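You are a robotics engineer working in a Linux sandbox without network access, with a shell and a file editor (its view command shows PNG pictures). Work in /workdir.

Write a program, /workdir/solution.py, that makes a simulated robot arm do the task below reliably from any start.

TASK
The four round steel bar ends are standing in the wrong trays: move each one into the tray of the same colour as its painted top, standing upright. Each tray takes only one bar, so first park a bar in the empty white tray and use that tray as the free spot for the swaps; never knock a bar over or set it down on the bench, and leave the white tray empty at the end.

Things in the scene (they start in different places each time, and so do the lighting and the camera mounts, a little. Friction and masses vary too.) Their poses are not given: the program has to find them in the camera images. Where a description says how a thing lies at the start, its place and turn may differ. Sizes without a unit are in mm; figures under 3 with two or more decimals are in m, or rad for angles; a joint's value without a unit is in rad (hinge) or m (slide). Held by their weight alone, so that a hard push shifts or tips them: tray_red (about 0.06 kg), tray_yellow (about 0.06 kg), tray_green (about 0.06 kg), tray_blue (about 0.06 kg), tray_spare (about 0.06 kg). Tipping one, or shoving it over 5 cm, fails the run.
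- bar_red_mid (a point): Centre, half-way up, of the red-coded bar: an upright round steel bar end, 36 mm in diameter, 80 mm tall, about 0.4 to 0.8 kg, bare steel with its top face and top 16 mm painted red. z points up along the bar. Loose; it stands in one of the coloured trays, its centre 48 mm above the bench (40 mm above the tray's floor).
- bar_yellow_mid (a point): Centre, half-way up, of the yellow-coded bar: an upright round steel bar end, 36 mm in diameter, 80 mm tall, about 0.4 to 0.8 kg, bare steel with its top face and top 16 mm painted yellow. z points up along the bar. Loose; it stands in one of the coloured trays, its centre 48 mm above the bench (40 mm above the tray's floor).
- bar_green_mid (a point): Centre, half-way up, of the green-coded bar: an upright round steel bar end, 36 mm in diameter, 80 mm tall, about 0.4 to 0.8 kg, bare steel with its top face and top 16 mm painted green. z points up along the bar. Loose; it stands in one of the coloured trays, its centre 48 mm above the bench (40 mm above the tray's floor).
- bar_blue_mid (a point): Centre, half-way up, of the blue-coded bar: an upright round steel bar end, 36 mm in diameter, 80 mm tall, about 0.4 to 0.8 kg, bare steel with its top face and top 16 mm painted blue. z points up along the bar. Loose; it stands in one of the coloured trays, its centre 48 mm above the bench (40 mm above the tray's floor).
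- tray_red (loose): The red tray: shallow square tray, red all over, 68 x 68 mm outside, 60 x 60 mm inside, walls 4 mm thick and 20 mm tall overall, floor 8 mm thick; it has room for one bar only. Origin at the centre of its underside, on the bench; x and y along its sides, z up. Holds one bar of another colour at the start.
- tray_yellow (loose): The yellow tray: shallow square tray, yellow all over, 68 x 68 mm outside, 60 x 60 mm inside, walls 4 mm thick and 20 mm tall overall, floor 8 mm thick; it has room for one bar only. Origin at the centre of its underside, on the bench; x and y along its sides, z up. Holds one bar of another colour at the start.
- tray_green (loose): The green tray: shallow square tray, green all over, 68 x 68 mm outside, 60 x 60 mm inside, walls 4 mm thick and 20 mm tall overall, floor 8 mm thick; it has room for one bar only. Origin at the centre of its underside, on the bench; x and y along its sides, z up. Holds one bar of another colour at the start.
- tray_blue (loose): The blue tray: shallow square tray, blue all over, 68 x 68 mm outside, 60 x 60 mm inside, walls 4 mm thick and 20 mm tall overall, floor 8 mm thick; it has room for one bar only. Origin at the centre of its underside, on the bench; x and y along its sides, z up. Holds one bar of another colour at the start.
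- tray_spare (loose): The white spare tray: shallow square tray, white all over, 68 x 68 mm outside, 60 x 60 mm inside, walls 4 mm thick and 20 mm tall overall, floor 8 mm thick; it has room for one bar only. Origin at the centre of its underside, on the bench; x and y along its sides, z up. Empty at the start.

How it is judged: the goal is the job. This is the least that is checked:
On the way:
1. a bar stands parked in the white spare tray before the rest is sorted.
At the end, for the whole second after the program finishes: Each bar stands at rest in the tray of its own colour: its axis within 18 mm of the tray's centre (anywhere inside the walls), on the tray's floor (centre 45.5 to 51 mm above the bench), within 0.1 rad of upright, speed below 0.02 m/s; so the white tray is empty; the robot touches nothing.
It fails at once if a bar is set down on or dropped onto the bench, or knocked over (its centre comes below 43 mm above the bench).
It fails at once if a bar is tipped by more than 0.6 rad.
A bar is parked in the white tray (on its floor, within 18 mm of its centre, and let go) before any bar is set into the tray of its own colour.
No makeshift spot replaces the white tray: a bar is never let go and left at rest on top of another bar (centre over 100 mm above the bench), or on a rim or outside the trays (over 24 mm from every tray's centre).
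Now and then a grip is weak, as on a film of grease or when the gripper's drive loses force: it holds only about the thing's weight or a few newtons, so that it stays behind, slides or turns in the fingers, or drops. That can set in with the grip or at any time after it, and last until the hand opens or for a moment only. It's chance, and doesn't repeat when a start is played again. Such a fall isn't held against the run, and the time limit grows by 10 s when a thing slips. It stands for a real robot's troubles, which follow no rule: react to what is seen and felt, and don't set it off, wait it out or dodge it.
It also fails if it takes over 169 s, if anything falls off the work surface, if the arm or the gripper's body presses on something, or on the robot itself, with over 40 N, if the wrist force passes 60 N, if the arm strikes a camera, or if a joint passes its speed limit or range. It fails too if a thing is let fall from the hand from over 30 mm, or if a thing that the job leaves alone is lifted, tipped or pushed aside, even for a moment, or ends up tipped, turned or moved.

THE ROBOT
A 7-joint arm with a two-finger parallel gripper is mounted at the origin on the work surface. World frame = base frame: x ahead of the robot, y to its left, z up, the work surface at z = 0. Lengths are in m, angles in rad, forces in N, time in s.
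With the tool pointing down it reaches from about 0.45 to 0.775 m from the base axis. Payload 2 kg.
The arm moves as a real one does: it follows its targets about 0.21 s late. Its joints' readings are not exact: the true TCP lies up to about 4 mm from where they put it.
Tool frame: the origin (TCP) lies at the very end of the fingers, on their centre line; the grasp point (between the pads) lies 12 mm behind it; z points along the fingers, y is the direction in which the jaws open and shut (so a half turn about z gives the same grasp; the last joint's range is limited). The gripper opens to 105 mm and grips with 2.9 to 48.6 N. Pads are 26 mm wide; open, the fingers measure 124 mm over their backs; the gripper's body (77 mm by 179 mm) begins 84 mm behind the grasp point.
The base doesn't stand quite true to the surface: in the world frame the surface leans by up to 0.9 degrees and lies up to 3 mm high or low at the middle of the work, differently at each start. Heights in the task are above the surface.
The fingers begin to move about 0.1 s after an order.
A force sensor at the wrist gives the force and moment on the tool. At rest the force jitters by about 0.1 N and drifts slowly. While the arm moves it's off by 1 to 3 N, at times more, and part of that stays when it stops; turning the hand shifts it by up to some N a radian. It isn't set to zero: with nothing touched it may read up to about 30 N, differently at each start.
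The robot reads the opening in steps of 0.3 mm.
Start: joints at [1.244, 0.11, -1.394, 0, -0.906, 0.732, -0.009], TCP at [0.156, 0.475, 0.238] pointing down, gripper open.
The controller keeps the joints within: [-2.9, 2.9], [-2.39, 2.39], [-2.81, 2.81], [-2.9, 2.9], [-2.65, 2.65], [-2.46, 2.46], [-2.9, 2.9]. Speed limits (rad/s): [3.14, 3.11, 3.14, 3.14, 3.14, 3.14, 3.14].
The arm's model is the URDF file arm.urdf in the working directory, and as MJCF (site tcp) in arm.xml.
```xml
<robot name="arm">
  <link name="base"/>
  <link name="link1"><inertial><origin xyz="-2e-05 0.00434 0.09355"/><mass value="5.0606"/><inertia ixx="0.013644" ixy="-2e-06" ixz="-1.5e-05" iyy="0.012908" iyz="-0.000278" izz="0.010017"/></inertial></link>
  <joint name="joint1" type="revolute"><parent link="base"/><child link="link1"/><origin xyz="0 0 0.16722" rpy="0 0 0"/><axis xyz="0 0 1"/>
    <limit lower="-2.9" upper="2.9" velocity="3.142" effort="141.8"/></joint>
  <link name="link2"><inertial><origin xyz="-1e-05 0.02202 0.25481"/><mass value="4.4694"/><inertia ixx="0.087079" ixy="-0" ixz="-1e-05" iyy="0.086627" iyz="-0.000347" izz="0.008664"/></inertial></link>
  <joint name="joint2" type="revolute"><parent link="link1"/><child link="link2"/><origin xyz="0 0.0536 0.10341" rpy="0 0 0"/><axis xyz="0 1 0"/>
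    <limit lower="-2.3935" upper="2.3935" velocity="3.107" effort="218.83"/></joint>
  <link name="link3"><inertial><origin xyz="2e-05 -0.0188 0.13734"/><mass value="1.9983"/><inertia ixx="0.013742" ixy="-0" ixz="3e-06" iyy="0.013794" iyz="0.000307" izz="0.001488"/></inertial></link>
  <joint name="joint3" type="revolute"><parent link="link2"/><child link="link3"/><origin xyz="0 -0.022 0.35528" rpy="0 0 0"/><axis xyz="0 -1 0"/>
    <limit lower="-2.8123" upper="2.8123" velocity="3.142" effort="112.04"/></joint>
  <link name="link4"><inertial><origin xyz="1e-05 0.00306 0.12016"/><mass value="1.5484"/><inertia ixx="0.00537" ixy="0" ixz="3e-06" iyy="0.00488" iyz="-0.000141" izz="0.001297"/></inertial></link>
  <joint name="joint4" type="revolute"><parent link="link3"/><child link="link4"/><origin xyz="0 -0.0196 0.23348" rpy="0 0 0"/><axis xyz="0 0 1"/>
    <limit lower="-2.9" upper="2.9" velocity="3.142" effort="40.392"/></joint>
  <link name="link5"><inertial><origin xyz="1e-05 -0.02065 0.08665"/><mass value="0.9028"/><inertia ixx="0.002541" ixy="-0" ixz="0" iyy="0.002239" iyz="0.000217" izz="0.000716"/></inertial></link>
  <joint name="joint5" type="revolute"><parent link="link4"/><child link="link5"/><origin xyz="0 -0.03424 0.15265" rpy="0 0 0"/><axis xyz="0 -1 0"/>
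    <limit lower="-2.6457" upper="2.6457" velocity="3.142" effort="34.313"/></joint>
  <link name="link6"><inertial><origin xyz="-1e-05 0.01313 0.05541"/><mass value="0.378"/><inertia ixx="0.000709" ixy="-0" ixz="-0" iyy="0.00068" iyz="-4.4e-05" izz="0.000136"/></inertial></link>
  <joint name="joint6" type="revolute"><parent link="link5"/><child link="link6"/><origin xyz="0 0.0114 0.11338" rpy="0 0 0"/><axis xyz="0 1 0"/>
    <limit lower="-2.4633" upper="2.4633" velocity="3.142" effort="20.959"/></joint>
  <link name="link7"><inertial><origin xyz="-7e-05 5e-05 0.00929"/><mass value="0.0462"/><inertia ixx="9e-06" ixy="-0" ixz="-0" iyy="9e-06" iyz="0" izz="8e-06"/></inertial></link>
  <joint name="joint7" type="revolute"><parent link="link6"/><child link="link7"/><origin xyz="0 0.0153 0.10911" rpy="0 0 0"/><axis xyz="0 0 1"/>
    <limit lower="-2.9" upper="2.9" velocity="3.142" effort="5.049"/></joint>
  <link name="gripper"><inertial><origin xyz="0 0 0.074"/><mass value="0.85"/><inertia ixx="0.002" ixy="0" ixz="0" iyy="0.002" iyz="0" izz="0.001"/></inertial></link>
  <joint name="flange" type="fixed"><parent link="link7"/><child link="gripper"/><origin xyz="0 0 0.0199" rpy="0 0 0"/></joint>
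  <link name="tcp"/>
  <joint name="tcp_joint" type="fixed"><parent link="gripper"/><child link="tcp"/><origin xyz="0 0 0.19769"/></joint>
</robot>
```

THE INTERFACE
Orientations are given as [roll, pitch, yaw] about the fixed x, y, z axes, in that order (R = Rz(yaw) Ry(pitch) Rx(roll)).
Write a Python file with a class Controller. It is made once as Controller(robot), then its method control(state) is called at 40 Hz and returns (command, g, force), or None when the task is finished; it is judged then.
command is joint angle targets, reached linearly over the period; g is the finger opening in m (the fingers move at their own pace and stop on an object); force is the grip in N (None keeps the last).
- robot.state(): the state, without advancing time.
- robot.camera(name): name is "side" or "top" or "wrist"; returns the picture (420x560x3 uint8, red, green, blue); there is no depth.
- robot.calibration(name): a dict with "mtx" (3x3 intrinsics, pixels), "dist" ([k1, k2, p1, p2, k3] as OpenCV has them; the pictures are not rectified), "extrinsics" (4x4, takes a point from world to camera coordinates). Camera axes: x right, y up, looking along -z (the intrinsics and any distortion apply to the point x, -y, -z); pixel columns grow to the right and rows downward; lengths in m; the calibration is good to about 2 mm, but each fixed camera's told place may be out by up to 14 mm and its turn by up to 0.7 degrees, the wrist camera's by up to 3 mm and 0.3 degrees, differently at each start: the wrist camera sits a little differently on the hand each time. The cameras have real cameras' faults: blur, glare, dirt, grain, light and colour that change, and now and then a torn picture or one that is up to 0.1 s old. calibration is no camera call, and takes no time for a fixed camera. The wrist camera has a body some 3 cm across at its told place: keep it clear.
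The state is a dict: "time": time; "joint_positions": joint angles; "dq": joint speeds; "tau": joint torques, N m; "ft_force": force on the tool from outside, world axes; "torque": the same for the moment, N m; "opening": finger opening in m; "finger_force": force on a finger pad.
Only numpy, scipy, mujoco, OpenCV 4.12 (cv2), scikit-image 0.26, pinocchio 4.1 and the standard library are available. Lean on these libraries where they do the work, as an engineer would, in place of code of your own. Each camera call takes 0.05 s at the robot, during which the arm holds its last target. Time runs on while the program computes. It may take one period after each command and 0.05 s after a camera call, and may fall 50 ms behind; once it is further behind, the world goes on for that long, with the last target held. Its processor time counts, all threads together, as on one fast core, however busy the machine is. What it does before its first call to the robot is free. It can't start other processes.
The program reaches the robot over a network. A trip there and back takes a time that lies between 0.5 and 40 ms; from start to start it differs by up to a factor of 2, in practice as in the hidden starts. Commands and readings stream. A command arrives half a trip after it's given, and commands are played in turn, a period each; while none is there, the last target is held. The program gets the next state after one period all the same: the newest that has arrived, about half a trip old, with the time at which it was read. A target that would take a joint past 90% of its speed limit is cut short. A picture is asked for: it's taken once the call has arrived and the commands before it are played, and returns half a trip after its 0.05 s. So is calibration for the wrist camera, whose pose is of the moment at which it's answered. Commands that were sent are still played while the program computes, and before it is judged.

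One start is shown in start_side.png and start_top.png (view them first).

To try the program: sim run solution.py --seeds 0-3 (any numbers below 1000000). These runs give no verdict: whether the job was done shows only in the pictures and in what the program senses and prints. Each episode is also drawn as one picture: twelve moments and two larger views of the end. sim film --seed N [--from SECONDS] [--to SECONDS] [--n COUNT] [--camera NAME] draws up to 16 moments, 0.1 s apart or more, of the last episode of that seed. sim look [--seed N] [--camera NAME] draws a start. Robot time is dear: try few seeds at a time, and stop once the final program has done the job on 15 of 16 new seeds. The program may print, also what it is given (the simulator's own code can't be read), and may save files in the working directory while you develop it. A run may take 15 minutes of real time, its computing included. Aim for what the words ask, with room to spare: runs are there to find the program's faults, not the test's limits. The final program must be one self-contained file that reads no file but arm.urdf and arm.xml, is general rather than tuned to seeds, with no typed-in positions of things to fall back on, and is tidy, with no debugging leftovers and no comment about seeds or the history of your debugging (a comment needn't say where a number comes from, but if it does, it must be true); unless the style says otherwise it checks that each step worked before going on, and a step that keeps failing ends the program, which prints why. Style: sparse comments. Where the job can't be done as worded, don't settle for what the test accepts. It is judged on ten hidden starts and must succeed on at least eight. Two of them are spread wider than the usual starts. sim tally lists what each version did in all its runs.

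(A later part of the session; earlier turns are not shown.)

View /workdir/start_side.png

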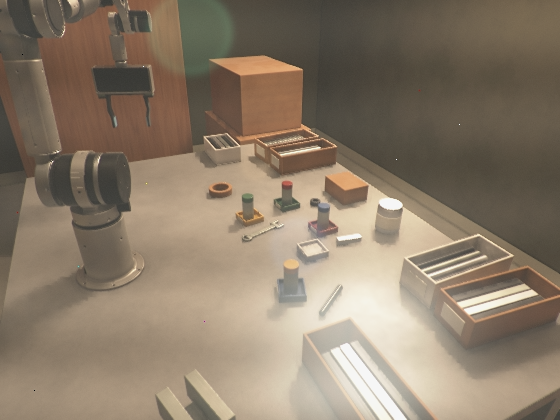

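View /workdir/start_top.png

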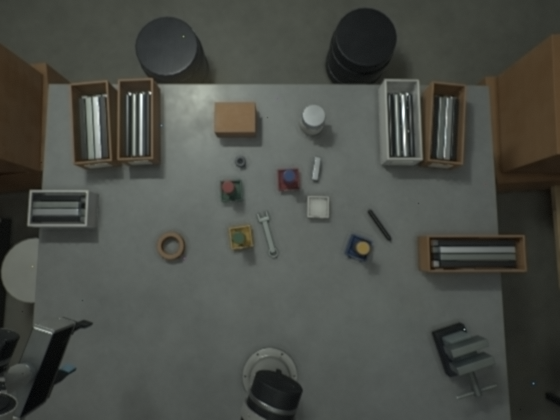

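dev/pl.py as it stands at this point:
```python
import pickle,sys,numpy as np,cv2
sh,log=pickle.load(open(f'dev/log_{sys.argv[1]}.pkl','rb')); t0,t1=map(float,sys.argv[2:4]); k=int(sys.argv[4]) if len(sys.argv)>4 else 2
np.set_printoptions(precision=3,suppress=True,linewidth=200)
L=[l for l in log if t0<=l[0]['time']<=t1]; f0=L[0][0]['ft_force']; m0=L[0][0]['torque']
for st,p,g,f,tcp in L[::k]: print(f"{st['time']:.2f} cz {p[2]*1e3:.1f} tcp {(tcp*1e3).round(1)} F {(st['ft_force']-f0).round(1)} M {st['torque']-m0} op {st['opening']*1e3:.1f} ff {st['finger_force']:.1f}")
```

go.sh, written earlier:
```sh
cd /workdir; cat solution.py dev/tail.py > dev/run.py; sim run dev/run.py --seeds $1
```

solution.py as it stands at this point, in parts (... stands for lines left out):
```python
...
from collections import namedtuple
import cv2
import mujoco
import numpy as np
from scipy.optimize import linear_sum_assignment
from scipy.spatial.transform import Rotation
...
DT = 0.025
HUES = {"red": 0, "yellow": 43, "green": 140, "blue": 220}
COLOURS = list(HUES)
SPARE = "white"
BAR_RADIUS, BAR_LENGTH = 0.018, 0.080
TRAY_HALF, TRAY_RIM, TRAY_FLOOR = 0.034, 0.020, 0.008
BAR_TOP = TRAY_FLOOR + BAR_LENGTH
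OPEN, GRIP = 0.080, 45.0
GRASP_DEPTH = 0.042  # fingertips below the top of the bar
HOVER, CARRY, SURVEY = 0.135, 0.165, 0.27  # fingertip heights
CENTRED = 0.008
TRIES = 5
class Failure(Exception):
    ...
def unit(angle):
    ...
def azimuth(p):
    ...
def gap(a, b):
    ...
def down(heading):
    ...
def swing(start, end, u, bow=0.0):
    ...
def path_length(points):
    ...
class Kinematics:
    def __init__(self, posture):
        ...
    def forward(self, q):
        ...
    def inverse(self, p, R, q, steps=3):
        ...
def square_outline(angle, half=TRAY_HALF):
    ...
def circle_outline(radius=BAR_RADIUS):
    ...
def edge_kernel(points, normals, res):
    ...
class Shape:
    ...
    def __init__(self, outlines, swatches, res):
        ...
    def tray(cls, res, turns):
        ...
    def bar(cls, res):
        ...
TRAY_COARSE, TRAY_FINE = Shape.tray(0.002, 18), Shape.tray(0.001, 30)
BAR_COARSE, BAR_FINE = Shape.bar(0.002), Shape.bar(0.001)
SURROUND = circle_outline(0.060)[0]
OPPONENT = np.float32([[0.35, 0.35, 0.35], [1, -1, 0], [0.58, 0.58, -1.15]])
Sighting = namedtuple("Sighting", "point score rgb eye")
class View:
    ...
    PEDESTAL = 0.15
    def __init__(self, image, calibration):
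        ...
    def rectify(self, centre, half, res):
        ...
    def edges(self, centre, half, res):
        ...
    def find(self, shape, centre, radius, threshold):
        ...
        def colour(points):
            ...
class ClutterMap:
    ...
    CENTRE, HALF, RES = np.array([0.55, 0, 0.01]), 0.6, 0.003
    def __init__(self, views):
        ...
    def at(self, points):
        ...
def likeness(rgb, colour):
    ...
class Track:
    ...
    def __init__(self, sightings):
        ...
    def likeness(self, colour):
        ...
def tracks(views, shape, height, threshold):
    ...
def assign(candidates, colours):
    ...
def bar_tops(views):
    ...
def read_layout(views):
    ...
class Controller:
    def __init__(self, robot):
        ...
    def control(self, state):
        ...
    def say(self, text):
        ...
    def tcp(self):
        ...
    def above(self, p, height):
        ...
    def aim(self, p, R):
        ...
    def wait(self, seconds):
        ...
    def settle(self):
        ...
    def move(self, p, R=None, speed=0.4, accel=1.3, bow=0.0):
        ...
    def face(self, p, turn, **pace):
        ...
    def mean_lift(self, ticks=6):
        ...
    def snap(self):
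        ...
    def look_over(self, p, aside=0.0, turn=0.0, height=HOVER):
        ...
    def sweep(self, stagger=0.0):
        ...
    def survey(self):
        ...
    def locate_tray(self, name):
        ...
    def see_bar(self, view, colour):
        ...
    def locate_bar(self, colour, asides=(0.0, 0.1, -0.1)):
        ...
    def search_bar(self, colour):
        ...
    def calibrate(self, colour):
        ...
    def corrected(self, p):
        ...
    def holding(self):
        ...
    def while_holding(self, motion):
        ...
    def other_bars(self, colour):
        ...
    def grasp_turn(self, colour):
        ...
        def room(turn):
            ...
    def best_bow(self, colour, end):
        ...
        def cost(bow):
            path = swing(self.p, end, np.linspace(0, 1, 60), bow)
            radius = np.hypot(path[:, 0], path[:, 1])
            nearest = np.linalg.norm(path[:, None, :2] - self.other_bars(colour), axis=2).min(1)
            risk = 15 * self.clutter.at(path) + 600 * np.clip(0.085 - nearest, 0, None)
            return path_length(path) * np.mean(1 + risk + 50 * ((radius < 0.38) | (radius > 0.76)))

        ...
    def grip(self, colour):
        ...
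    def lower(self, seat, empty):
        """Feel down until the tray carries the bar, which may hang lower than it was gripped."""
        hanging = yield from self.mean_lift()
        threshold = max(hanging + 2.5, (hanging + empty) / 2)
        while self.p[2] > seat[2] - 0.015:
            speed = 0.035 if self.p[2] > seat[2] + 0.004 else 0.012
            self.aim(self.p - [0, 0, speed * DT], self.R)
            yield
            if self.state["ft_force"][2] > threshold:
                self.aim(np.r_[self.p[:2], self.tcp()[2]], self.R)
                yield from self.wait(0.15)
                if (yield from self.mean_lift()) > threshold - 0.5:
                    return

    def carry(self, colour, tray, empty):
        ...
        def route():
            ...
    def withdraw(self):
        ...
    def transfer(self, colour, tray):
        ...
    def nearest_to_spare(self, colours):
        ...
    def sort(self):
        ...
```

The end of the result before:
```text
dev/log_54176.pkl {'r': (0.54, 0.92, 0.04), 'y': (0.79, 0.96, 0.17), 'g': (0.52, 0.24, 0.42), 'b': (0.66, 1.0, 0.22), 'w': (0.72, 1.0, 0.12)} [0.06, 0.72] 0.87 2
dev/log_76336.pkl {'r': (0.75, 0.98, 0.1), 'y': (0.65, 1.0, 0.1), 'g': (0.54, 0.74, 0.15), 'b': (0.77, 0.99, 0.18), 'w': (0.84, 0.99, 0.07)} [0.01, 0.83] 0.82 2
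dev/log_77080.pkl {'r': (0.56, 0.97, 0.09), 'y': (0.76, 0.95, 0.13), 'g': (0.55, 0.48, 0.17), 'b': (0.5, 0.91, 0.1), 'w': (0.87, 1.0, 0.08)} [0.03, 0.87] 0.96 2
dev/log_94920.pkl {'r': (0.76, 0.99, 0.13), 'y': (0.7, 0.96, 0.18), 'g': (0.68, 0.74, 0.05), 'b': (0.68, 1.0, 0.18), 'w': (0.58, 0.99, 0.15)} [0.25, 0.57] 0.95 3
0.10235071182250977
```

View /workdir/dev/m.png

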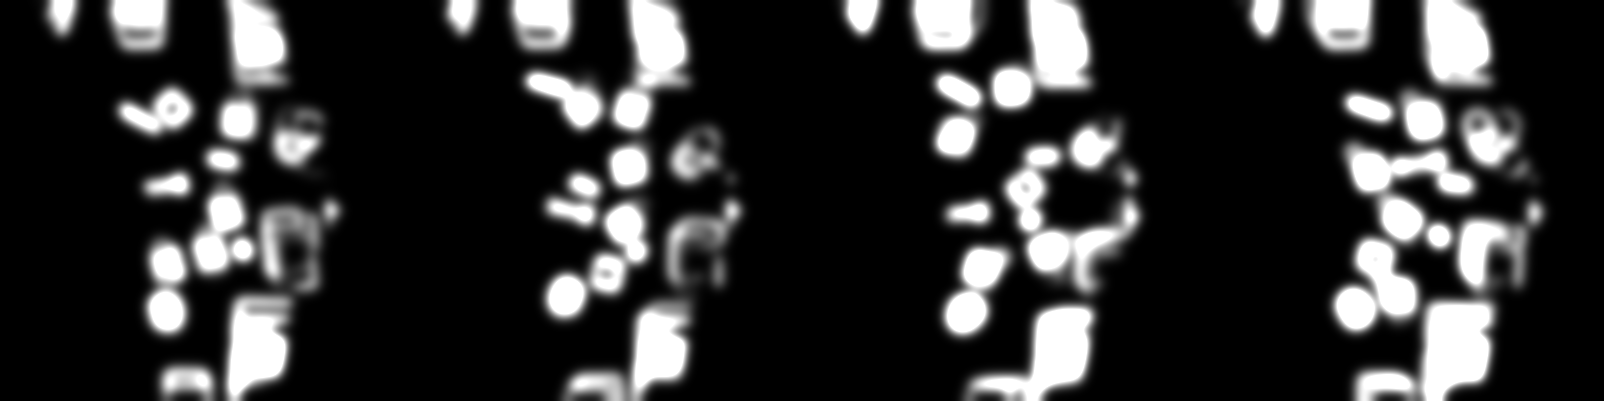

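```bash
cd /workdir; bash dev/go.sh 10-17
```

```text
seed 10: ran (104.35 s, 2.58 s of it while the program computed)
  peaks (forces smoothed over 0.04 s; joint_speed as a share of its limit): {'wrist_N': 9.21, 'joint_speed': 0.54}
  printed:
    log id 28960
      10.4 s  found red in green, yellow in blue, green in red, blue in yellow
      30.8 s  yellow bar stands in the white tray, 0.8 mm off centre
      45.7 s  blue bar stands in the blue tray, 0.8 mm off centre
      60.1 s  yellow bar stands in the yellow tray, 0.6 mm off centre
      74.5 s  red bar stands in the white tray, 0.9 mm off centre
      88.2 s  green bar stands in the green tray, 1.0 mm off centre
     102.9 s  red bar stands in the red tray, 0.9 mm off centre
     102.9 s  all bars stand in their own trays
seed 11: ran (124.08 s, 2.74 s of it while the program computed)
  peaks (forces smoothed over 0.04 s; joint_speed as a share of its limit): {'wrist_N': 11.2, 'joint_speed': 0.54}
  printed:
    log id 89227
      10.5 s  found red in green, yellow in blue, green in red, blue in yellow
      33.4 s  blue bar stands in the white tray, 0.4 mm off centre
      48.8 s  yellow bar stands in the yellow tray, 0.5 mm off centre
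      56.0 s  the blue bar is not in the fingers
       see blue True [(0.79, 1.0), (0.45, 0.99)]
      69.7 s  blue bar stands in the blue tray, 0.8 mm off centre
      86.6 s  green bar stands in the white tray, 1.2 mm off centre
       see red True [(0.77, 1.0), (0.47, 1.0)]
     101.2 s  red bar stands in the red tray, 0.1 mm off centre
     108.6 s  the green bar is not in the fingers
       see green True [(0.75, 0.9), (0.38, 0.85)]
     122.6 s  green bar stands in the green tray, 1.1 mm off centre
     122.6 s  all bars stand in their own trays
seed 12: ran (111.83 s, 2.52 s of it while the program computed)
  peaks (forces smoothed over 0.04 s; joint_speed as a share of its limit): {'wrist_N': 9.39, 'joint_speed': 0.54}
  printed:
    log id 2936
      10.5 s  found red in green, yellow in blue, green in red, blue in yellow
      31.0 s  blue bar stands in the white tray, 0.8 mm off centre
      37.6 s  the yellow bar is not in the fingers
      50.9 s  yellow bar stands in the yellow tray, 0.7 mm off centre
      65.3 s  blue bar stands in the blue tray, 0.2 mm off centre
      80.3 s  red bar stands in the white tray, 1.5 mm off centre
      94.0 s  green bar stands in the green tray, 1.1 mm off centre
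     110.4 s  red bar stands in the red tray, 0.7 mm off centre
     110.4 s  all bars stand in their own trays
seed 13: ran (87.74 s, 2.49 s of it while the program computed)
  peaks (forces smoothed over 0.04 s; joint_speed as a share of its limit): {'wrist_N': 9.56, 'joint_speed': 0.61}
  printed:
    log id 61701
      10.5 s  found red in blue, yellow in green, green in red, blue in yellow
      30.4 s  blue bar stands in the white tray, 0.2 mm off centre
      43.5 s  yellow bar stands in the yellow tray, 0.4 mm off centre
      57.1 s  green bar stands in the green tray, 0.3 mm off centre
      72.0 s  red bar stands in the red tray, 0.8 mm off centre
      86.4 s  blue bar stands in the blue tray, 1.9 mm off centre
      86.4 s  all bars stand in their own trays
seed 14: ran (90.53 s, 2.41 s of it while the program computed)
  peaks (forces smoothed over 0.04 s; joint_speed as a share of its limit): {'wrist_N': 9.11, 'joint_speed': 0.54}
  printed:
    log id 3824
      10.4 s  found red in blue, yellow in green, green in red, blue in yellow
      30.8 s  blue bar stands in the white tray, 0.9 mm off centre
      46.5 s  yellow bar stands in the yellow tray, 0.7 mm off centre
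       see green True [(0.76, 0.98), (0.4, 0.53)]
      61.5 s  green bar stands in the green tray, 0.4 mm off centre
      74.8 s  red bar stands in the red tray, 0.2 mm off centre
      89.1 s  blue bar stands in the blue tray, 0.5 mm off centre
      89.1 s  all bars stand in their own trays
seed 15: ran (107.71 s, 2.66 s of it while the program computed)
  peaks (forces smoothed over 0.04 s; joint_speed as a share of its limit): {'wrist_N': 22.48, 'joint_speed': 0.56}
  printed:
    log id 22218
      10.4 s  found red in blue, yellow in green, green in yellow, blue in red
      30.8 s  blue bar stands in the white tray, 2.4 mm off centre
      43.8 s  red bar stands in the red tray, 2.3 mm off centre
      58.5 s  blue bar stands in the blue tray, 1.6 mm off centre
       see green True [(0.82, 0.52)]
      72.2 s  green bar stands in the white tray, 2.8 mm off centre
      89.1 s  yellow bar stands in the yellow tray, 1.4 mm off centre
     106.3 s  green bar stands in the green tray, 0.7 mm off centre
     106.3 s  all bars stand in their own trays
seed 16: ran (103.92 s, 2.72 s of it while the program computed)
  peaks (forces smoothed over 0.04 s; joint_speed as a share of its limit): {'wrist_N': 8.39, 'joint_speed': 0.55}
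  printed:
    log id 66739
      10.5 s  found red in blue, yellow in green, green in yellow, blue in red
      30.9 s  yellow bar stands in the white tray, 0.5 mm off centre
      44.5 s  green bar stands in the green tray, 0.5 mm off centre
      58.4 s  yellow bar stands in the yellow tray, 0.4 mm off centre
      73.3 s  blue bar stands in the white tray, 0.7 mm off centre
      87.2 s  red bar stands in the red tray, 0.9 mm off centre
     102.6 s  blue bar stands in the blue tray, 0.6 mm off centre
     102.6 s  all bars stand in their own trays
seed 17: ran (96.75 s, 2.53 s of it while the program computed)
  peaks (forces smoothed over 0.04 s; joint_speed as a share of its limit): {'wrist_N': 10.52, 'joint_speed': 0.55}
  printed:
    log id 13848
      10.5 s  found red in green, yellow in blue, green in yellow, blue in red
      31.6 s  blue bar stands in the white tray, 0.2 mm off centre
      44.6 s  red bar stands in the red tray, 0.2 mm off centre
      52.0 s  the green bar is not in the fingers
      67.0 s  green bar stands in the green tray, 1.3 mm off centre
      81.0 s  yellow bar stands in the yellow tray, 0.8 mm off centre
       see blue True [(0.8, 0.63), (0.44, 0.94)]
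      95.3 s  blue bar stands in the blue tray, 0.4 mm off centre
      95.3 s  all bars stand in their own trays
seed 10 drawn, picture: /workdir/pics/film_18_10.png
seed 11 drawn, picture: /workdir/pics/film_18_11.png
seed 12 drawn, picture: /workdir/pics/film_18_12.png
seed 13 drawn, picture: /workdir/pics/film_18_13.png
seed 14 drawn, picture: /workdir/pics/film_18_14.png
seed 15 drawn, picture: /workdir/pics/film_18_15.png
seed 16 drawn, picture: /workdir/pics/film_18_16.png
seed 17 drawn, picture: /workdir/pics/film_18_17.png
8 run
```

```bash
cd /workdir; python3 dev/pl.py 89227 54.4 56.3 3|cut -c1-130; echo; python3 dev/pl.py 89227 106.8 108.9 3; echo;  python3 dev/pl.py 2936 35.8 37.9 3; echo; python3 dev/pl.py 13848 50.2 52.4 3; cat > dev/ev.py <<'E'
import pickle,sys,numpy as np,glob
for i in sys.argv[1:]:
    sh,log=pickle.load(open(f'dev/log_{i}.pkl','rb'))
    T=np.array([l[0]['time'] for l in log]);F=np.array([l[0]['ft_force'] for l in log]);g=np.array([l[2] for l in log]);Z=np.array([l[4][2] for l in log]);ff=np.array([l[0]['finger_force'] for l in log])
    a=np.nonzero(np.diff(g)<0)[0]; b=np.nonzero(np.diff(g)>0)[0]
    print(i,[f"t{T[x]:.0f} hold{T[y]-T[x]:.1f} dz{1e3*(Z[y]-Z[x]):.0f} rel{F[y,2]-F[x,2]:.1f} max{np.linalg.norm(F[x:y+8]-F[x],axis=1).max():.0f} ff{ff[x+30:y].min():.0f}" for x,y in zip(a,b)])
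E
python3 dev/ev.py 28960 89227 2936 61701 3824 22218 66739 13848
```

View /workdir/pics/film_18_11.png

```text
54.42 cz 46.3 tcp [ 342.9 -275.    54.6] F [0. 0. 0.] M [0. 0. 0.] op 79.9 ff 0.0
54.49 cz 46.3 tcp [ 342.9 -275.    50.6] F [ 0.3 -0.2  0.3] M [ 0.026 -0.009 -0.023] op 79.9 ff 0.0
54.57 cz 46.3 tcp [ 342.9 -275.    48.4] F [ 0.2 -0.6  0.4] M [ 0.014  0.003 -0.01 ] op 79.9 ff 0.0
54.64 cz 46.3 tcp [ 343.1 -275.2   47.4] F [ 0.4 -0.5  0.6] M [-0.003 -0.002 -0.003] op 79.9 ff 0.0
54.72 cz 46.3 tcp [ 343.3 -275.3   47.1] F [ 0.2 -0.6  0.5] M [-0.     0.003  0.007] op 79.9 ff 0.0
54.79 cz 46.3 tcp [ 343.3 -275.4   46.9] F [ 0.4 -0.7  0.4] M [ 0.003 -0.001 -0.006] op 79.9 ff 0.0
54.87 cz 46.3 tcp [ 343.3 -275.4   46.7] F [ 0.1 -0.6  0.4] M [ 0.015 -0.005 -0.021] op 79.9 ff 0.0
54.94 cz 46.3 tcp [ 343.3 -275.3   46.6] F [ 0.2 -0.6  0.6] M [ 0.008  0.009 -0.01 ] op 76.1 ff 0.0
55.02 cz 46.3 tcp [ 343.3 -275.3   46.5] F [ 0.2 -0.4  0.6] M [ 0.017 -0.005 -0.015] op 65.2 ff 0.0
55.09 cz 46.3 tcp [ 343.2 -275.3   46.4] F [ 0.2 -0.5  0.4] M [ 0.012 -0.004 -0.013] op 52.7 ff 0.0
55.17 cz 46.3 tcp [ 343.2 -275.3   46.4] F [ 0.2 -0.4  0.6] M [ 0.001 -0.001 -0.008] op 39.6 ff 0.0
55.24 cz 46.3 tcp [ 343.2 -275.3   46.4] F [0.9 0.5 1.5] M [ 0.215 -0.142 -0.007] op 35.3 ff 45.0
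55.32 cz 46.3 tcp [ 343.2 -275.3   46.4] F [0.9 0.5 1.2] M [ 0.182 -0.143 -0.015] op 35.3 ff 45.0
55.39 cz 47.0 tcp [ 343.2 -275.3   46.4] F [0.9 0.2 1.3] M [ 0.161 -0.117 -0.003] op 35.3 ff 33.9
55.47 cz 50.4 tcp [ 343.2 -275.3   46.4] F [0.7 0.2 1.4] M [ 0.153 -0.104 -0.002] op 35.6 ff 31.2
55.54 cz 56.7 tcp [ 343.2 -275.3   46.4] F [0.7 0.4 1.2] M [ 0.16  -0.102 -0.013] op 35.6 ff 31.0
55.62 cz 65.4 tcp [ 343.2 -275.3   46.4] F [0.8 0.3 0.7] M [ 0.151 -0.121  0.   ] op 35.6 ff 31.0
55.69 cz 76.1 tcp [ 341.9 -274.2   47.8] F [ 1.2 -1.5 -4. ] M [-0.103 -0.113  0.009] op 35.6 ff 31.0
55.77 cz 88.3 tcp [ 340.4 -272.9   53.9] F [ 0.9  0.3 -3.2] M [-0.004 -0.015 -0.014] op 35.6 ff 31.0
55.84 cz 101.4 tcp [ 341.  -273.5   64.2] F [ 0.4  0.2 -3. ] M [ 0.058  0.028 -0.006] op 35.6 ff 31.0
55.92 cz 114.7 tcp [ 342.2 -274.4   76.4] F [ 0.6 -0.4 -3.4] M [ 0.094 -0.002  0.006] op 35.3 ff 31.0
55.99 cz 127.6 tcp [ 343.  -275.1   89.4] F [ 0.3 -0.6  0.3] M [ 0.004 -0.005 -0.008] op 27.1 ff 0.0
56.07 cz 127.6 tcp [ 344.  -275.9  103. ] F [ 1.  -0.9  1. ] M [-0.001 -0.007 -0.001] op 6.6 ff 0.0
56.14 cz 127.6 tcp [ 344.6 -276.5  115.1] F [ 0.6 -1.2  0.9] M [-0.    -0.023 -0.001] op 7.5 ff 0.0
56.22 cz 127.6 tcp [ 344.9 -276.6  122.3] F [ 0.4 -0.8  1.1] M [-0.005 -0.012 -0.002] op 18.4 ff 0.0
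56.29 cz 127.6 tcp [ 344.2 -276.1  125.2] F [ 0.3 -0.4  0.9] M [ 0.003  0.01  -0.006] op 31.2 ff 0.0

106.81 cz 53.7 tcp [ 343.4 -275.3   75.4] F [0. 0. 0.] M [0. 0. 0.] op 79.9 ff 0.0
106.88 cz 49.3 tcp [ 343.2 -275.2   67.4] F [ 0.4  0.2 -0.5] M [-0.018 -0.013  0.005] op 79.9 ff 0.0
106.96 cz 46.8 tcp [ 343.1 -275.1   60.3] F [ 0.1  0.  -0.2] M [-0.014 -0.014  0.019] op 79.9 ff 0.0
107.03 cz 46.3 tcp [ 343.  -275.    54.6] F [-0.2  0.6 -0.5] M [-0.008 -0.014  0.012] op 79.9 ff 0.0
107.11 cz 46.3 tcp [ 342.9 -274.9   50.6] F [-0.4  0.4 -0.1] M [-0.014 -0.021  0.002] op 79.9 ff 0.0
107.18 cz 46.3 tcp [ 343.  -275.    48.4] F [-0.   0.4 -0.4] M [-0.019 -0.016  0.011] op 79.9 ff 0.0
107.26 cz 46.3 tcp [ 343.2 -275.1   47.4] F [-0.   0.4 -0.2] M [-0.017  0.003  0.003] op 79.9 ff 0.0
107.33 cz 46.3 tcp [ 343.3 -275.3   47.1] F [ 0.   0.4 -0.2] M [ 0.004 -0.007  0.025] op 79.9 ff 0.0
107.41 cz 46.3 tcp [ 343.4 -275.3   46.9] F [ 0.   0.3 -0.1] M [-0.003 -0.016  0.007] op 79.9 ff 0.0
107.48 cz 46.3 tcp [ 343.4 -275.3   46.7] F [-0.1  0.2 -0.1] M [-0.003 -0.003  0.013] op 79.9 ff 0.0
107.56 cz 46.3 tcp [ 343.4 -275.3   46.6] F [ 0.1  0.3 -0.2] M [-0.006 -0.025  0.011] op 76.1 ff 0.0
107.63 cz 46.3 tcp [ 343.3 -275.3   46.5] F [ 0.   0.3 -0.3] M [-0.015 -0.014 -0.004] op 65.2 ff 0.0
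107.71 cz 46.3 tcp [ 343.3 -275.2   46.4] F [ 0.1  0.1 -0.2] M [-0.004 -0.025 -0.001] op 52.7 ff 0.0
107.78 cz 46.3 tcp [ 343.3 -275.2   46.4] F [ 0.   0.3 -0.1] M [-0.018 -0.025  0.009] op 39.6 ff 0.0
107.86 cz 46.3 tcp [ 343.2 -275.3   46.4] F [0.2 0.7 0.5] M [ 0.1   -0.093 -0.019] op 35.3 ff 45.0
107.93 cz 46.3 tcp [ 343.2 -275.3   46.4] F [0.3 0.7 0.5] M [ 0.113 -0.103  0.004] op 35.3 ff 45.0
108.01 cz 47.0 tcp [ 343.2 -275.3   46.4] F [0.4 0.9 0.4] M [ 0.12  -0.108 -0.012] op 35.3 ff 45.0
108.08 cz 50.4 tcp [ 343.2 -275.3   46.4] F [0.3 0.5 0.4] M [ 0.075 -0.063  0.002] op 35.6 ff 30.3
108.16 cz 56.7 tcp [ 343.2 -275.3   46.4] F [0.2 0.6 0.4] M [ 0.08  -0.068 -0.005] op 35.6 ff 29.8
108.23 cz 65.4 tcp [ 343.2 -275.3   46.4] F [ 0.3  0.6 -0.2] M [ 0.069 -0.078  0.003] op 35.6 ff 29.8
108.31 cz 76.1 tcp [ 341.9 -274.2   47.8] F [ 0.3  0.1 -4.3] M [-0.104 -0.102  0.02 ] op 35.6 ff 29.8
108.38 cz 88.3 tcp [ 340.3 -272.9   54. ] F [-0.9  0.5 -4.3] M [-0.008 -0.015  0.018] op 35.6 ff 29.8
108.46 cz 101.4 tcp [ 341.  -273.7   64.2] F [-0.3  1.  -4.3] M [ 0.096 -0.054  0.024] op 35.6 ff 29.8
108.53 cz 114.7 tcp [ 342.  -274.8   76.4] F [ 0.8  1.  -3.9] M [ 0.093 -0.051  0.008] op 35.3 ff 29.8
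108.61 cz 127.6 tcp [ 342.8 -275.4   89.4] F [ 0.6  0.  -0.8] M [-0.015 -0.015  0.019] op 27.1 ff 0.0
108.68 cz 127.6 tcp [ 343.7 -276.1  103. ] F [ 0.4  0.2 -0. ] M [-0.014 -0.027  0.004] op 6.6 ff 0.0
108.76 cz 127.6 tcp [ 344.4 -276.7  115.1] F [0.2 0.3 0.8] M [-0.012 -0.02  -0.005] op 7.5 ff 0.0
108.83 cz 127.6 tcp [ 344.7 -276.9  122.3] F [-0.1 -0.2  0.3] M [-0.005 -0.02   0.01 ] op 18.7 ff 0.0

35.81 cz 57.6 tcp [429.  196.9  80.3] F [0. 0. 0.] M [0. 0. 0.] op 79.9 ff 0.0
35.88 cz 52.6 tcp [428.8 196.8  72. ] F [-0.1  0.6 -0.3] M [ 0.018  0.009 -0.005] op 79.9 ff 0.0
35.96 cz 49.4 tcp [428.6 196.7  64.5] F [-0.1  0.5 -0.6] M [-0.002  0.004 -0.04 ] op 79.9 ff 0.0
36.03 cz 48.3 tcp [428.5 196.7  58.3] F [-0.2  0.8  0. ] M [ 0.015  0.014 -0.01 ] op 79.9 ff 0.0
36.11 cz 48.3 tcp [428.4 196.6  53.8] F [-0.1 -0.  -0.2] M [-0.002  0.022 -0.022] op 79.9 ff 0.0
36.18 cz 48.3 tcp [428.4 196.6  51. ] F [-0.3  0.4 -0. ] M [-0.     0.011 -0.024] op 79.9 ff 0.0
36.26 cz 48.3 tcp [428.6 196.7  49.7] F [-0.2  0.7  0.2] M [-0.012  0.002 -0.01 ] op 79.9 ff 0.0
36.33 cz 48.3 tcp [428.8 196.8  49.2] F [-0.3  0.7  0.1] M [-0.006  0.029 -0.017] op 79.9 ff 0.0
36.41 cz 48.3 tcp [428.9 196.9  48.9] F [-0.3  0.5  0.1] M [-0.011  0.01  -0.017] op 79.9 ff 0.0
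36.48 cz 48.3 tcp [428.9 196.9  48.8] F [-0.3  0.5  0.1] M [ 0.007  0.004 -0.016] op 79.9 ff 0.0
36.56 cz 48.3 tcp [428.9 196.8  48.6] F [-0.3  0.4  0.1] M [ 0.012  0.018 -0.014] op 76.1 ff 0.0
36.63 cz 48.3 tcp [428.9 196.8  48.5] F [-0.4  0.4  0.2] M [-0.011  0.018 -0.02 ] op 65.2 ff 0.0
36.71 cz 48.3 tcp [428.8 196.8  48.5] F [-0.3  0.4  0.1] M [-0.004  0.007 -0.   ] op 52.7 ff 0.0
36.78 cz 48.3 tcp [428.8 196.8  48.4] F [-0.2  0.5  0.2] M [ 0.012  0.014 -0.015] op 39.6 ff 0.0
36.86 cz 48.3 tcp [428.8 196.8  48.4] F [-0.3  0.3  0.9] M [-0.097 -0.015 -0.017] op 35.3 ff 45.0
36.93 cz 48.3 tcp [428.8 196.8  48.4] F [-0.3  0.3  0.7] M [-0.089 -0.002 -0.025] op 35.3 ff 45.0
37.01 cz 49.8 tcp [428.8 196.8  48.4] F [ 0.2 -0.9  0.8] M [-0.372 -0.14  -0.031] op 35.3 ff 38.6
37.08 cz 54.2 tcp [428.8 196.8  48.4] F [ 0.2 -0.6  0.8] M [-0.304 -0.118 -0.007] op 35.3 ff 35.7
37.16 cz 61.3 tcp [428.8 196.8  48.4] F [ 0.3 -0.6  0.7] M [-0.295 -0.121 -0.009] op 35.3 ff 35.6
37.23 cz 70.7 tcp [428.7 196.7  48.5] F [ 1.   0.4 -2.2] M [-0.113 -0.204 -0.   ] op 35.3 ff 35.6
37.31 cz 82.0 tcp [426.2 195.6  50.9] F [-0.2  0.3 -4.4] M [-0.005  0.002 -0.004] op 35.3 ff 35.6
37.38 cz 94.6 tcp [425.3 195.2  58.6] F [-0.5  0.  -4. ] M [-0.012  0.053 -0.   ] op 35.3 ff 35.6
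37.46 cz 107.8 tcp [426.8 195.9  69.8] F [-0.  -0.1 -3.5] M [ 0.    0.06 -0.01] op 35.3 ff 35.6
37.53 cz 121.1 tcp [428.  196.4  82.5] F [-0.8  0.5 -3.9] M [ 0.002  0.065 -0.009] op 34.9 ff 35.6
37.61 cz 129.6 tcp [429.1 196.9  95.9] F [-0.6  0.2 -0.4] M [-0.019 -0.008 -0.021] op 17.5 ff 0.0
37.68 cz 129.6 tcp [430.  197.3 109.5] F [-0.8  0.4  0.7] M [ 0.004  0.041 -0.012] op 3.7 ff 0.0
37.76 cz 129.6 tcp [430.8 197.7 120.2] F [-0.9  0.5  1.2] M [ 0.038 -0.004 -0.012] op 10.6 ff 0.0
37.83 cz 129.6 tcp [430.6 197.6 125.7] F [-0.2  0.   0.6] M [ 0.023  0.015 -0.025] op 22.5 ff 0.0

50.20 cz 68.2 tcp [529.9 291.6  92.3] F [0. 0. 0.] M [0. 0. 0.] op 79.9 ff 0.0
50.27 cz 62.0 tcp [529.7 291.5  83.7] F [-1.2  0.4 -0.1] M [-0.024 -0.019  0.003] op 79.9 ff 0.0
50.35 cz 57.6 tcp [529.6 291.5  75.6] F [-0.1  0.2 -0.3] M [-0.022 -0.016  0.023] op 79.9 ff 0.0
50.42 cz 55.1 tcp [529.5 291.4  68.6] F [-0.7  0.3 -0.3] M [-0.025 -0.027  0.003] op 79.9 ff 0.0
50.50 cz 54.6 tcp [529.4 291.3  62.9] F [-0.6  0.3 -0.6] M [-0.015 -0.027 -0.009] op 79.9 ff 0.0
50.58 cz 54.6 tcp [529.3 291.3  58.9] F [-0.7 -0.1  0.1] M [-0.019 -0.009 -0.   ] op 79.9 ff 0.0
50.65 cz 54.6 tcp [529.4 291.4  56.7] F [-0.2 -0.1  0. ] M [-0.004  0.     0.013] op 79.9 ff 0.0
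50.73 cz 54.6 tcp [529.6 291.5  55.8] F [-0.6  0.2 -0. ] M [-0.008 -0.008 -0.003] op 79.9 ff 0.0
50.80 cz 54.6 tcp [529.8 291.6  55.4] F [-0.6  0.1 -0. ] M [-0.013 -0.003  0.02 ] op 79.9 ff 0.0
50.88 cz 54.6 tcp [529.8 291.6  55.2] F [-0.6  0.1 -0.1] M [-0.    -0.012  0.021] op 79.9 ff 0.0
50.95 cz 54.6 tcp [529.8 291.6  55.1] F [-0.5  0.  -0. ] M [-0.013  0.003  0.018] op 79.9 ff 0.0
51.02 cz 54.6 tcp [529.8 291.6  54.9] F [-0.5  0.2  0. ] M [-0.033  0.008 -0.007] op 73.0 ff 0.0
51.10 cz 54.6 tcp [529.7 291.5  54.8] F [-0.6  0.1  0.1] M [-0.022 -0.006  0.021] op 61.2 ff 0.0
51.17 cz 54.6 tcp [529.7 291.5  54.8] F [-0.6  0.1 -0. ] M [-0.004 -0.007  0.008] op 48.4 ff 0.0
51.25 cz 54.6 tcp [529.6 291.6  54.7] F [-3.4  4.7  1.2] M [0.516 0.29  0.015] op 35.6 ff 22.3
51.33 cz 54.6 tcp [529.7 291.6  54.7] F [-1.   0.7  0.3] M [0.147 0.082 0.016] op 35.3 ff 45.0
51.40 cz 54.6 tcp [529.7 291.6  54.7] F [-1.1  0.7  0.5] M [0.167 0.089 0.022] op 35.3 ff 45.0
51.48 cz 56.1 tcp [529.7 291.6  54.7] F [-1.   0.7  0.1] M [0.161 0.096 0.012] op 35.6 ff 17.8
51.55 cz 60.5 tcp [529.7 291.6  54.7] F [-1.   0.7  0.3] M [0.164 0.096 0.016] op 35.6 ff 16.9
51.62 cz 67.6 tcp [529.7 291.6  54.7] F [-1.   0.8  0.2] M [0.169 0.09  0.024] op 35.6 ff 16.8
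51.70 cz 77.0 tcp [529.6 291.5  54.7] F [-0.1  1.4 -0.3] M [ 0.253 -0.051  0.01 ] op 35.6 ff 16.8
51.77 cz 88.3 tcp [527.9 290.6  56.4] F [-0.5  0.3 -2.5] M [ 0.014 -0.093  0.012] op 35.6 ff 16.8
51.85 cz 100.9 tcp [526.9 290.   63.6] F [-0.7 -0.2 -2.5] M [-0.079 -0.027  0.014] op 35.6 ff 16.8
51.92 cz 114.1 tcp [527.9 290.6  75.1] F [-0.3  0.2 -2.4] M [-0.083 -0.022 -0.017] op 35.6 ff 16.8
52.00 cz 127.4 tcp [529.2 291.2  88.3] F [ 0.3 -0.9 -2. ] M [-0.182 -0.086  0.009] op 35.3 ff 16.8
52.08 cz 135.9 tcp [529.9 291.7 102. ] F [-0.5 -0.1 -0.6] M [-0.035 -0.03   0.017] op 18.1 ff 0.0
52.15 cz 135.9 tcp [530.5 292.  115.6] F [-0.9 -0.  -0.6] M [-0.012  0.002 -0.008] op 3.7 ff 0.0
52.23 cz 135.9 tcp [531.2 292.4 126.4] F [-0.3  0.6  0.7] M [-0.023 -0.02   0.005] op 10.9 ff 0.0
52.30 cz 135.9 tcp [531.1 292.3 132.1] F [-0.7  0.2  0.7] M [-0.038 -0.016  0.004] op 22.5 ff 0.0
52.38 cz 135.9 tcp [530.3 291.9 133.9] F [-0.6  0.1 -0. ] M [-0.023 -0.014  0.002] op 35.3 ff 0.0
28960 ['t22 hold6.0 dz0 rel6.4 max10 ff45', 't37 hold6.9 dz2 rel0.7 max7 ff45', 't51 hold6.5 dz-4 rel1.2 max9 ff45', 't66 hold6.6 dz1 rel5.3 max9 ff45', 't80 hold6.2 dz0 rel8.8 max9 ff45', 't94 hold6.8 dz-3 rel3.7 max9 ff45']
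89227 ['t24 hold6.7 dz-3 rel10.7 max11 ff45', 't39 hold7.1 dz0 rel2.5 max7 ff45', 't55 hold1.2 dz38 rel-3.5 max6 ff31', 't60 hold7.2 dz1 rel1.4 max7 ff45', 't76 hold7.8 dz1 rel10.0 max11 ff45', 't93 hold6.5 dz-2 rel6.6 max7 ff45', 't107 hold1.2 dz38 rel-3.9 max4 ff30', 't113 hold7.6 dz-0 rel1.5 max7 ff45']
2936 ['t23 hold6.0 dz-3 rel-0.1 max11 ff45', 't36 hold1.2 dz38 rel-4.2 max5 ff36', 't42 hold6.8 dz4 rel2.3 max7 ff45', 't57 hold6.5 dz-3 rel7.2 max10 ff45', 't71 hold6.7 dz-2 rel1.3 max8 ff45', 't85 hold6.2 dz-1 rel1.9 max9 ff45', 't100 hold8.1 dz1 rel6.1 max7 ff45']
61701 ['t22 hold6.0 dz-1 rel8.8 max9 ff45', 't35 hold6.0 dz1 rel6.8 max9 ff45', 't49 hold6.2 dz-1 rel3.3 max8 ff45', 't62 hold7.4 dz1 rel0.3 max11 ff45', 't78 hold6.4 dz-3 rel0.4 max9 ff45']
3824 ['t22 hold6.2 dz-2 rel3.9 max7 ff45', 't36 hold7.8 dz-1 rel2.1 max7 ff45', 't53 hold6.6 dz-2 rel8.8 max9 ff45', 't67 hold5.9 dz1 rel1.6 max9 ff45', 't80 hold6.6 dz1 rel5.7 max7 ff45']
22218 ['t23 hold5.8 dz7 rel21.9 max23 ff45', 't35 hold6.1 dz-1 rel8.6 max9 ff45', 't49 hold7.2 dz-2 rel2.0 max10 ff45', 't64 hold6.1 dz1 rel6.3 max8 ff38', 't79 hold8.2 dz7 rel7.5 max12 ff45', 't96 hold8.1 dz-5 rel3.5 max7 ff45']
66739 ['t23 hold5.9 dz-1 rel6.2 max9 ff45', 't36 hold6.2 dz0 rel1.9 max9 ff45', 't50 hold6.1 dz-1 rel-1.4 max9 ff45', 't64 hold7.0 dz-3 rel6.0 max9 ff45', 't79 hold6.1 dz-0 rel6.7 max8 ff45', 't93 hold7.2 dz1 rel-1.7 max9 ff45']
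13848 ['t23 hold6.2 dz1 rel7.0 max8 ff45', 't36 hold6.1 dz0 rel5.9 max8 ff45', 't51 hold1.2 dz38 rel-2.5 max6 ff17', 't56 hold8.4 dz-7 rel0.2 max8 ff45', 't73 hold5.8 dz1 rel2.9 max9 ff45', 't86 hold6.8 dz2 rel10.1 max11 ff45']
```

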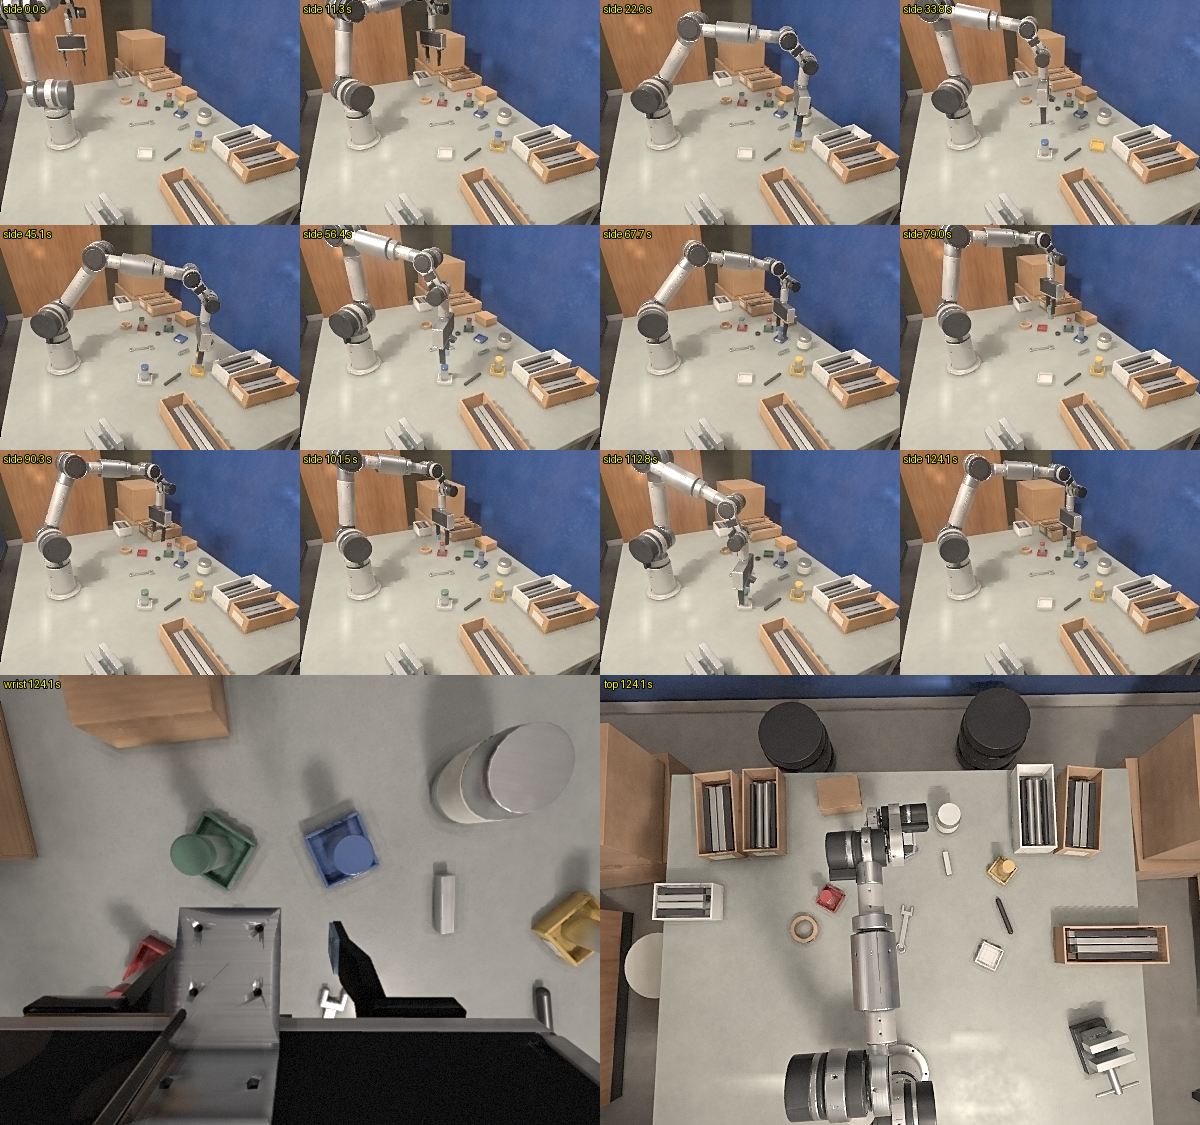

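```bash
cd /workdir; python3 - <<'E'
s=open('solution.py').read()
s=s.replace("self.p[2] > seat[2] + 0.004 else","self.p[2] > seat[2] + 0.008 else").replace("(radius > 0.76)","(radius > 0.74)")
open('solution.py','w').write(s)
E
cat > dev/inject.py <<'E'


_Logged = Controller
class Controller(_Logged):
    _armed = None; _t = None; _done = (); _f = (0.5, 0.3, 0.7, 0.15, 0.85, 0.4)
    def best_bow(s, c, end):
        key = (c, tuple(end.round(1)))
        if key not in s._done:
            s._done += (key,); s._armed = (s.p.copy(), end, s._f[(len(s._done) - 1) % 6])
        return super().best_bow(c, end)
    def control(s, st):
        r = super().control(st)
        if r is None: return r
        if s._armed:
            a, b, f = s._armed; p = s.tcp()
            if gap(p, a) / (gap(p, a) + gap(p, b)) > f:
                print('   INJECT', round(st['time'], 1), f, p.round(3)); s._armed = None; s._t = st['time']
        if s._t and st['time'] - s._t < 0.15: return r[0], 0.038, 2.9
        return r
E
cat > dev/goi.sh <<'E'
cd /workdir; cat solution.py dev/tail.py dev/inject.py > dev/runi.py; sim run dev/runi.py --seeds $1
E
bash dev/goi.sh 13-14
```

```text
seed 13: ran (40.76 s, 2.13 s of it while the program computed)
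  peaks (forces smoothed over 0.04 s; joint_speed as a share of its limit): {'wrist_N': 8.4, 'joint_speed': 0.61}
  printed:
    log id 61701
      10.5 s  found red in blue, yellow in green, green in red, blue in yellow
       INJECT 24.6 0.5 [0.539 0.025 0.169]
      25.0 s  the blue bar is not in the fingers
      39.3 s  stopped: the blue bar is not standing anywhere in sight
seed 14: ran (40.28 s, 2.0 s of it while the program computed)
  peaks (forces smoothed over 0.04 s; joint_speed as a share of its limit): {'wrist_N': 6.29, 'joint_speed': 0.54}
  printed:
    log id 3824
      10.4 s  found red in blue, yellow in green, green in red, blue in yellow
       INJECT 24.9 0.5 [0.537 0.137 0.173]
      25.3 s  the blue bar is not in the fingers
      38.8 s  stopped: the blue bar is not standing anywhere in sight
seed 13 drawn, picture: /workdir/pics/film_20_13.png
seed 14 drawn, picture: /workdir/pics/film_20_14.png
2 run
```

```bash
cd /workdir; sim film --seed 13 --from 24.6 --to 26.1 --n 16 --camera side;  python3 -c "
import pickle,cv2,numpy as np
R=[]
for i in (61701,3824):
    sh,log=pickle.load(open(f'dev/log_{i}.pkl','rb')); R.append(np.hstack([sh[k][1] for k in (12,13,19)]))
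cv2.imwrite('dev/m.png',np.vstack(R)[...,::-1])"; ls -t pics | head -2
```

View /workdir/dev/m.png

```text
picture: /workdir/pics/part_1_13.png
part_1_13.png
film_20_14.png
```

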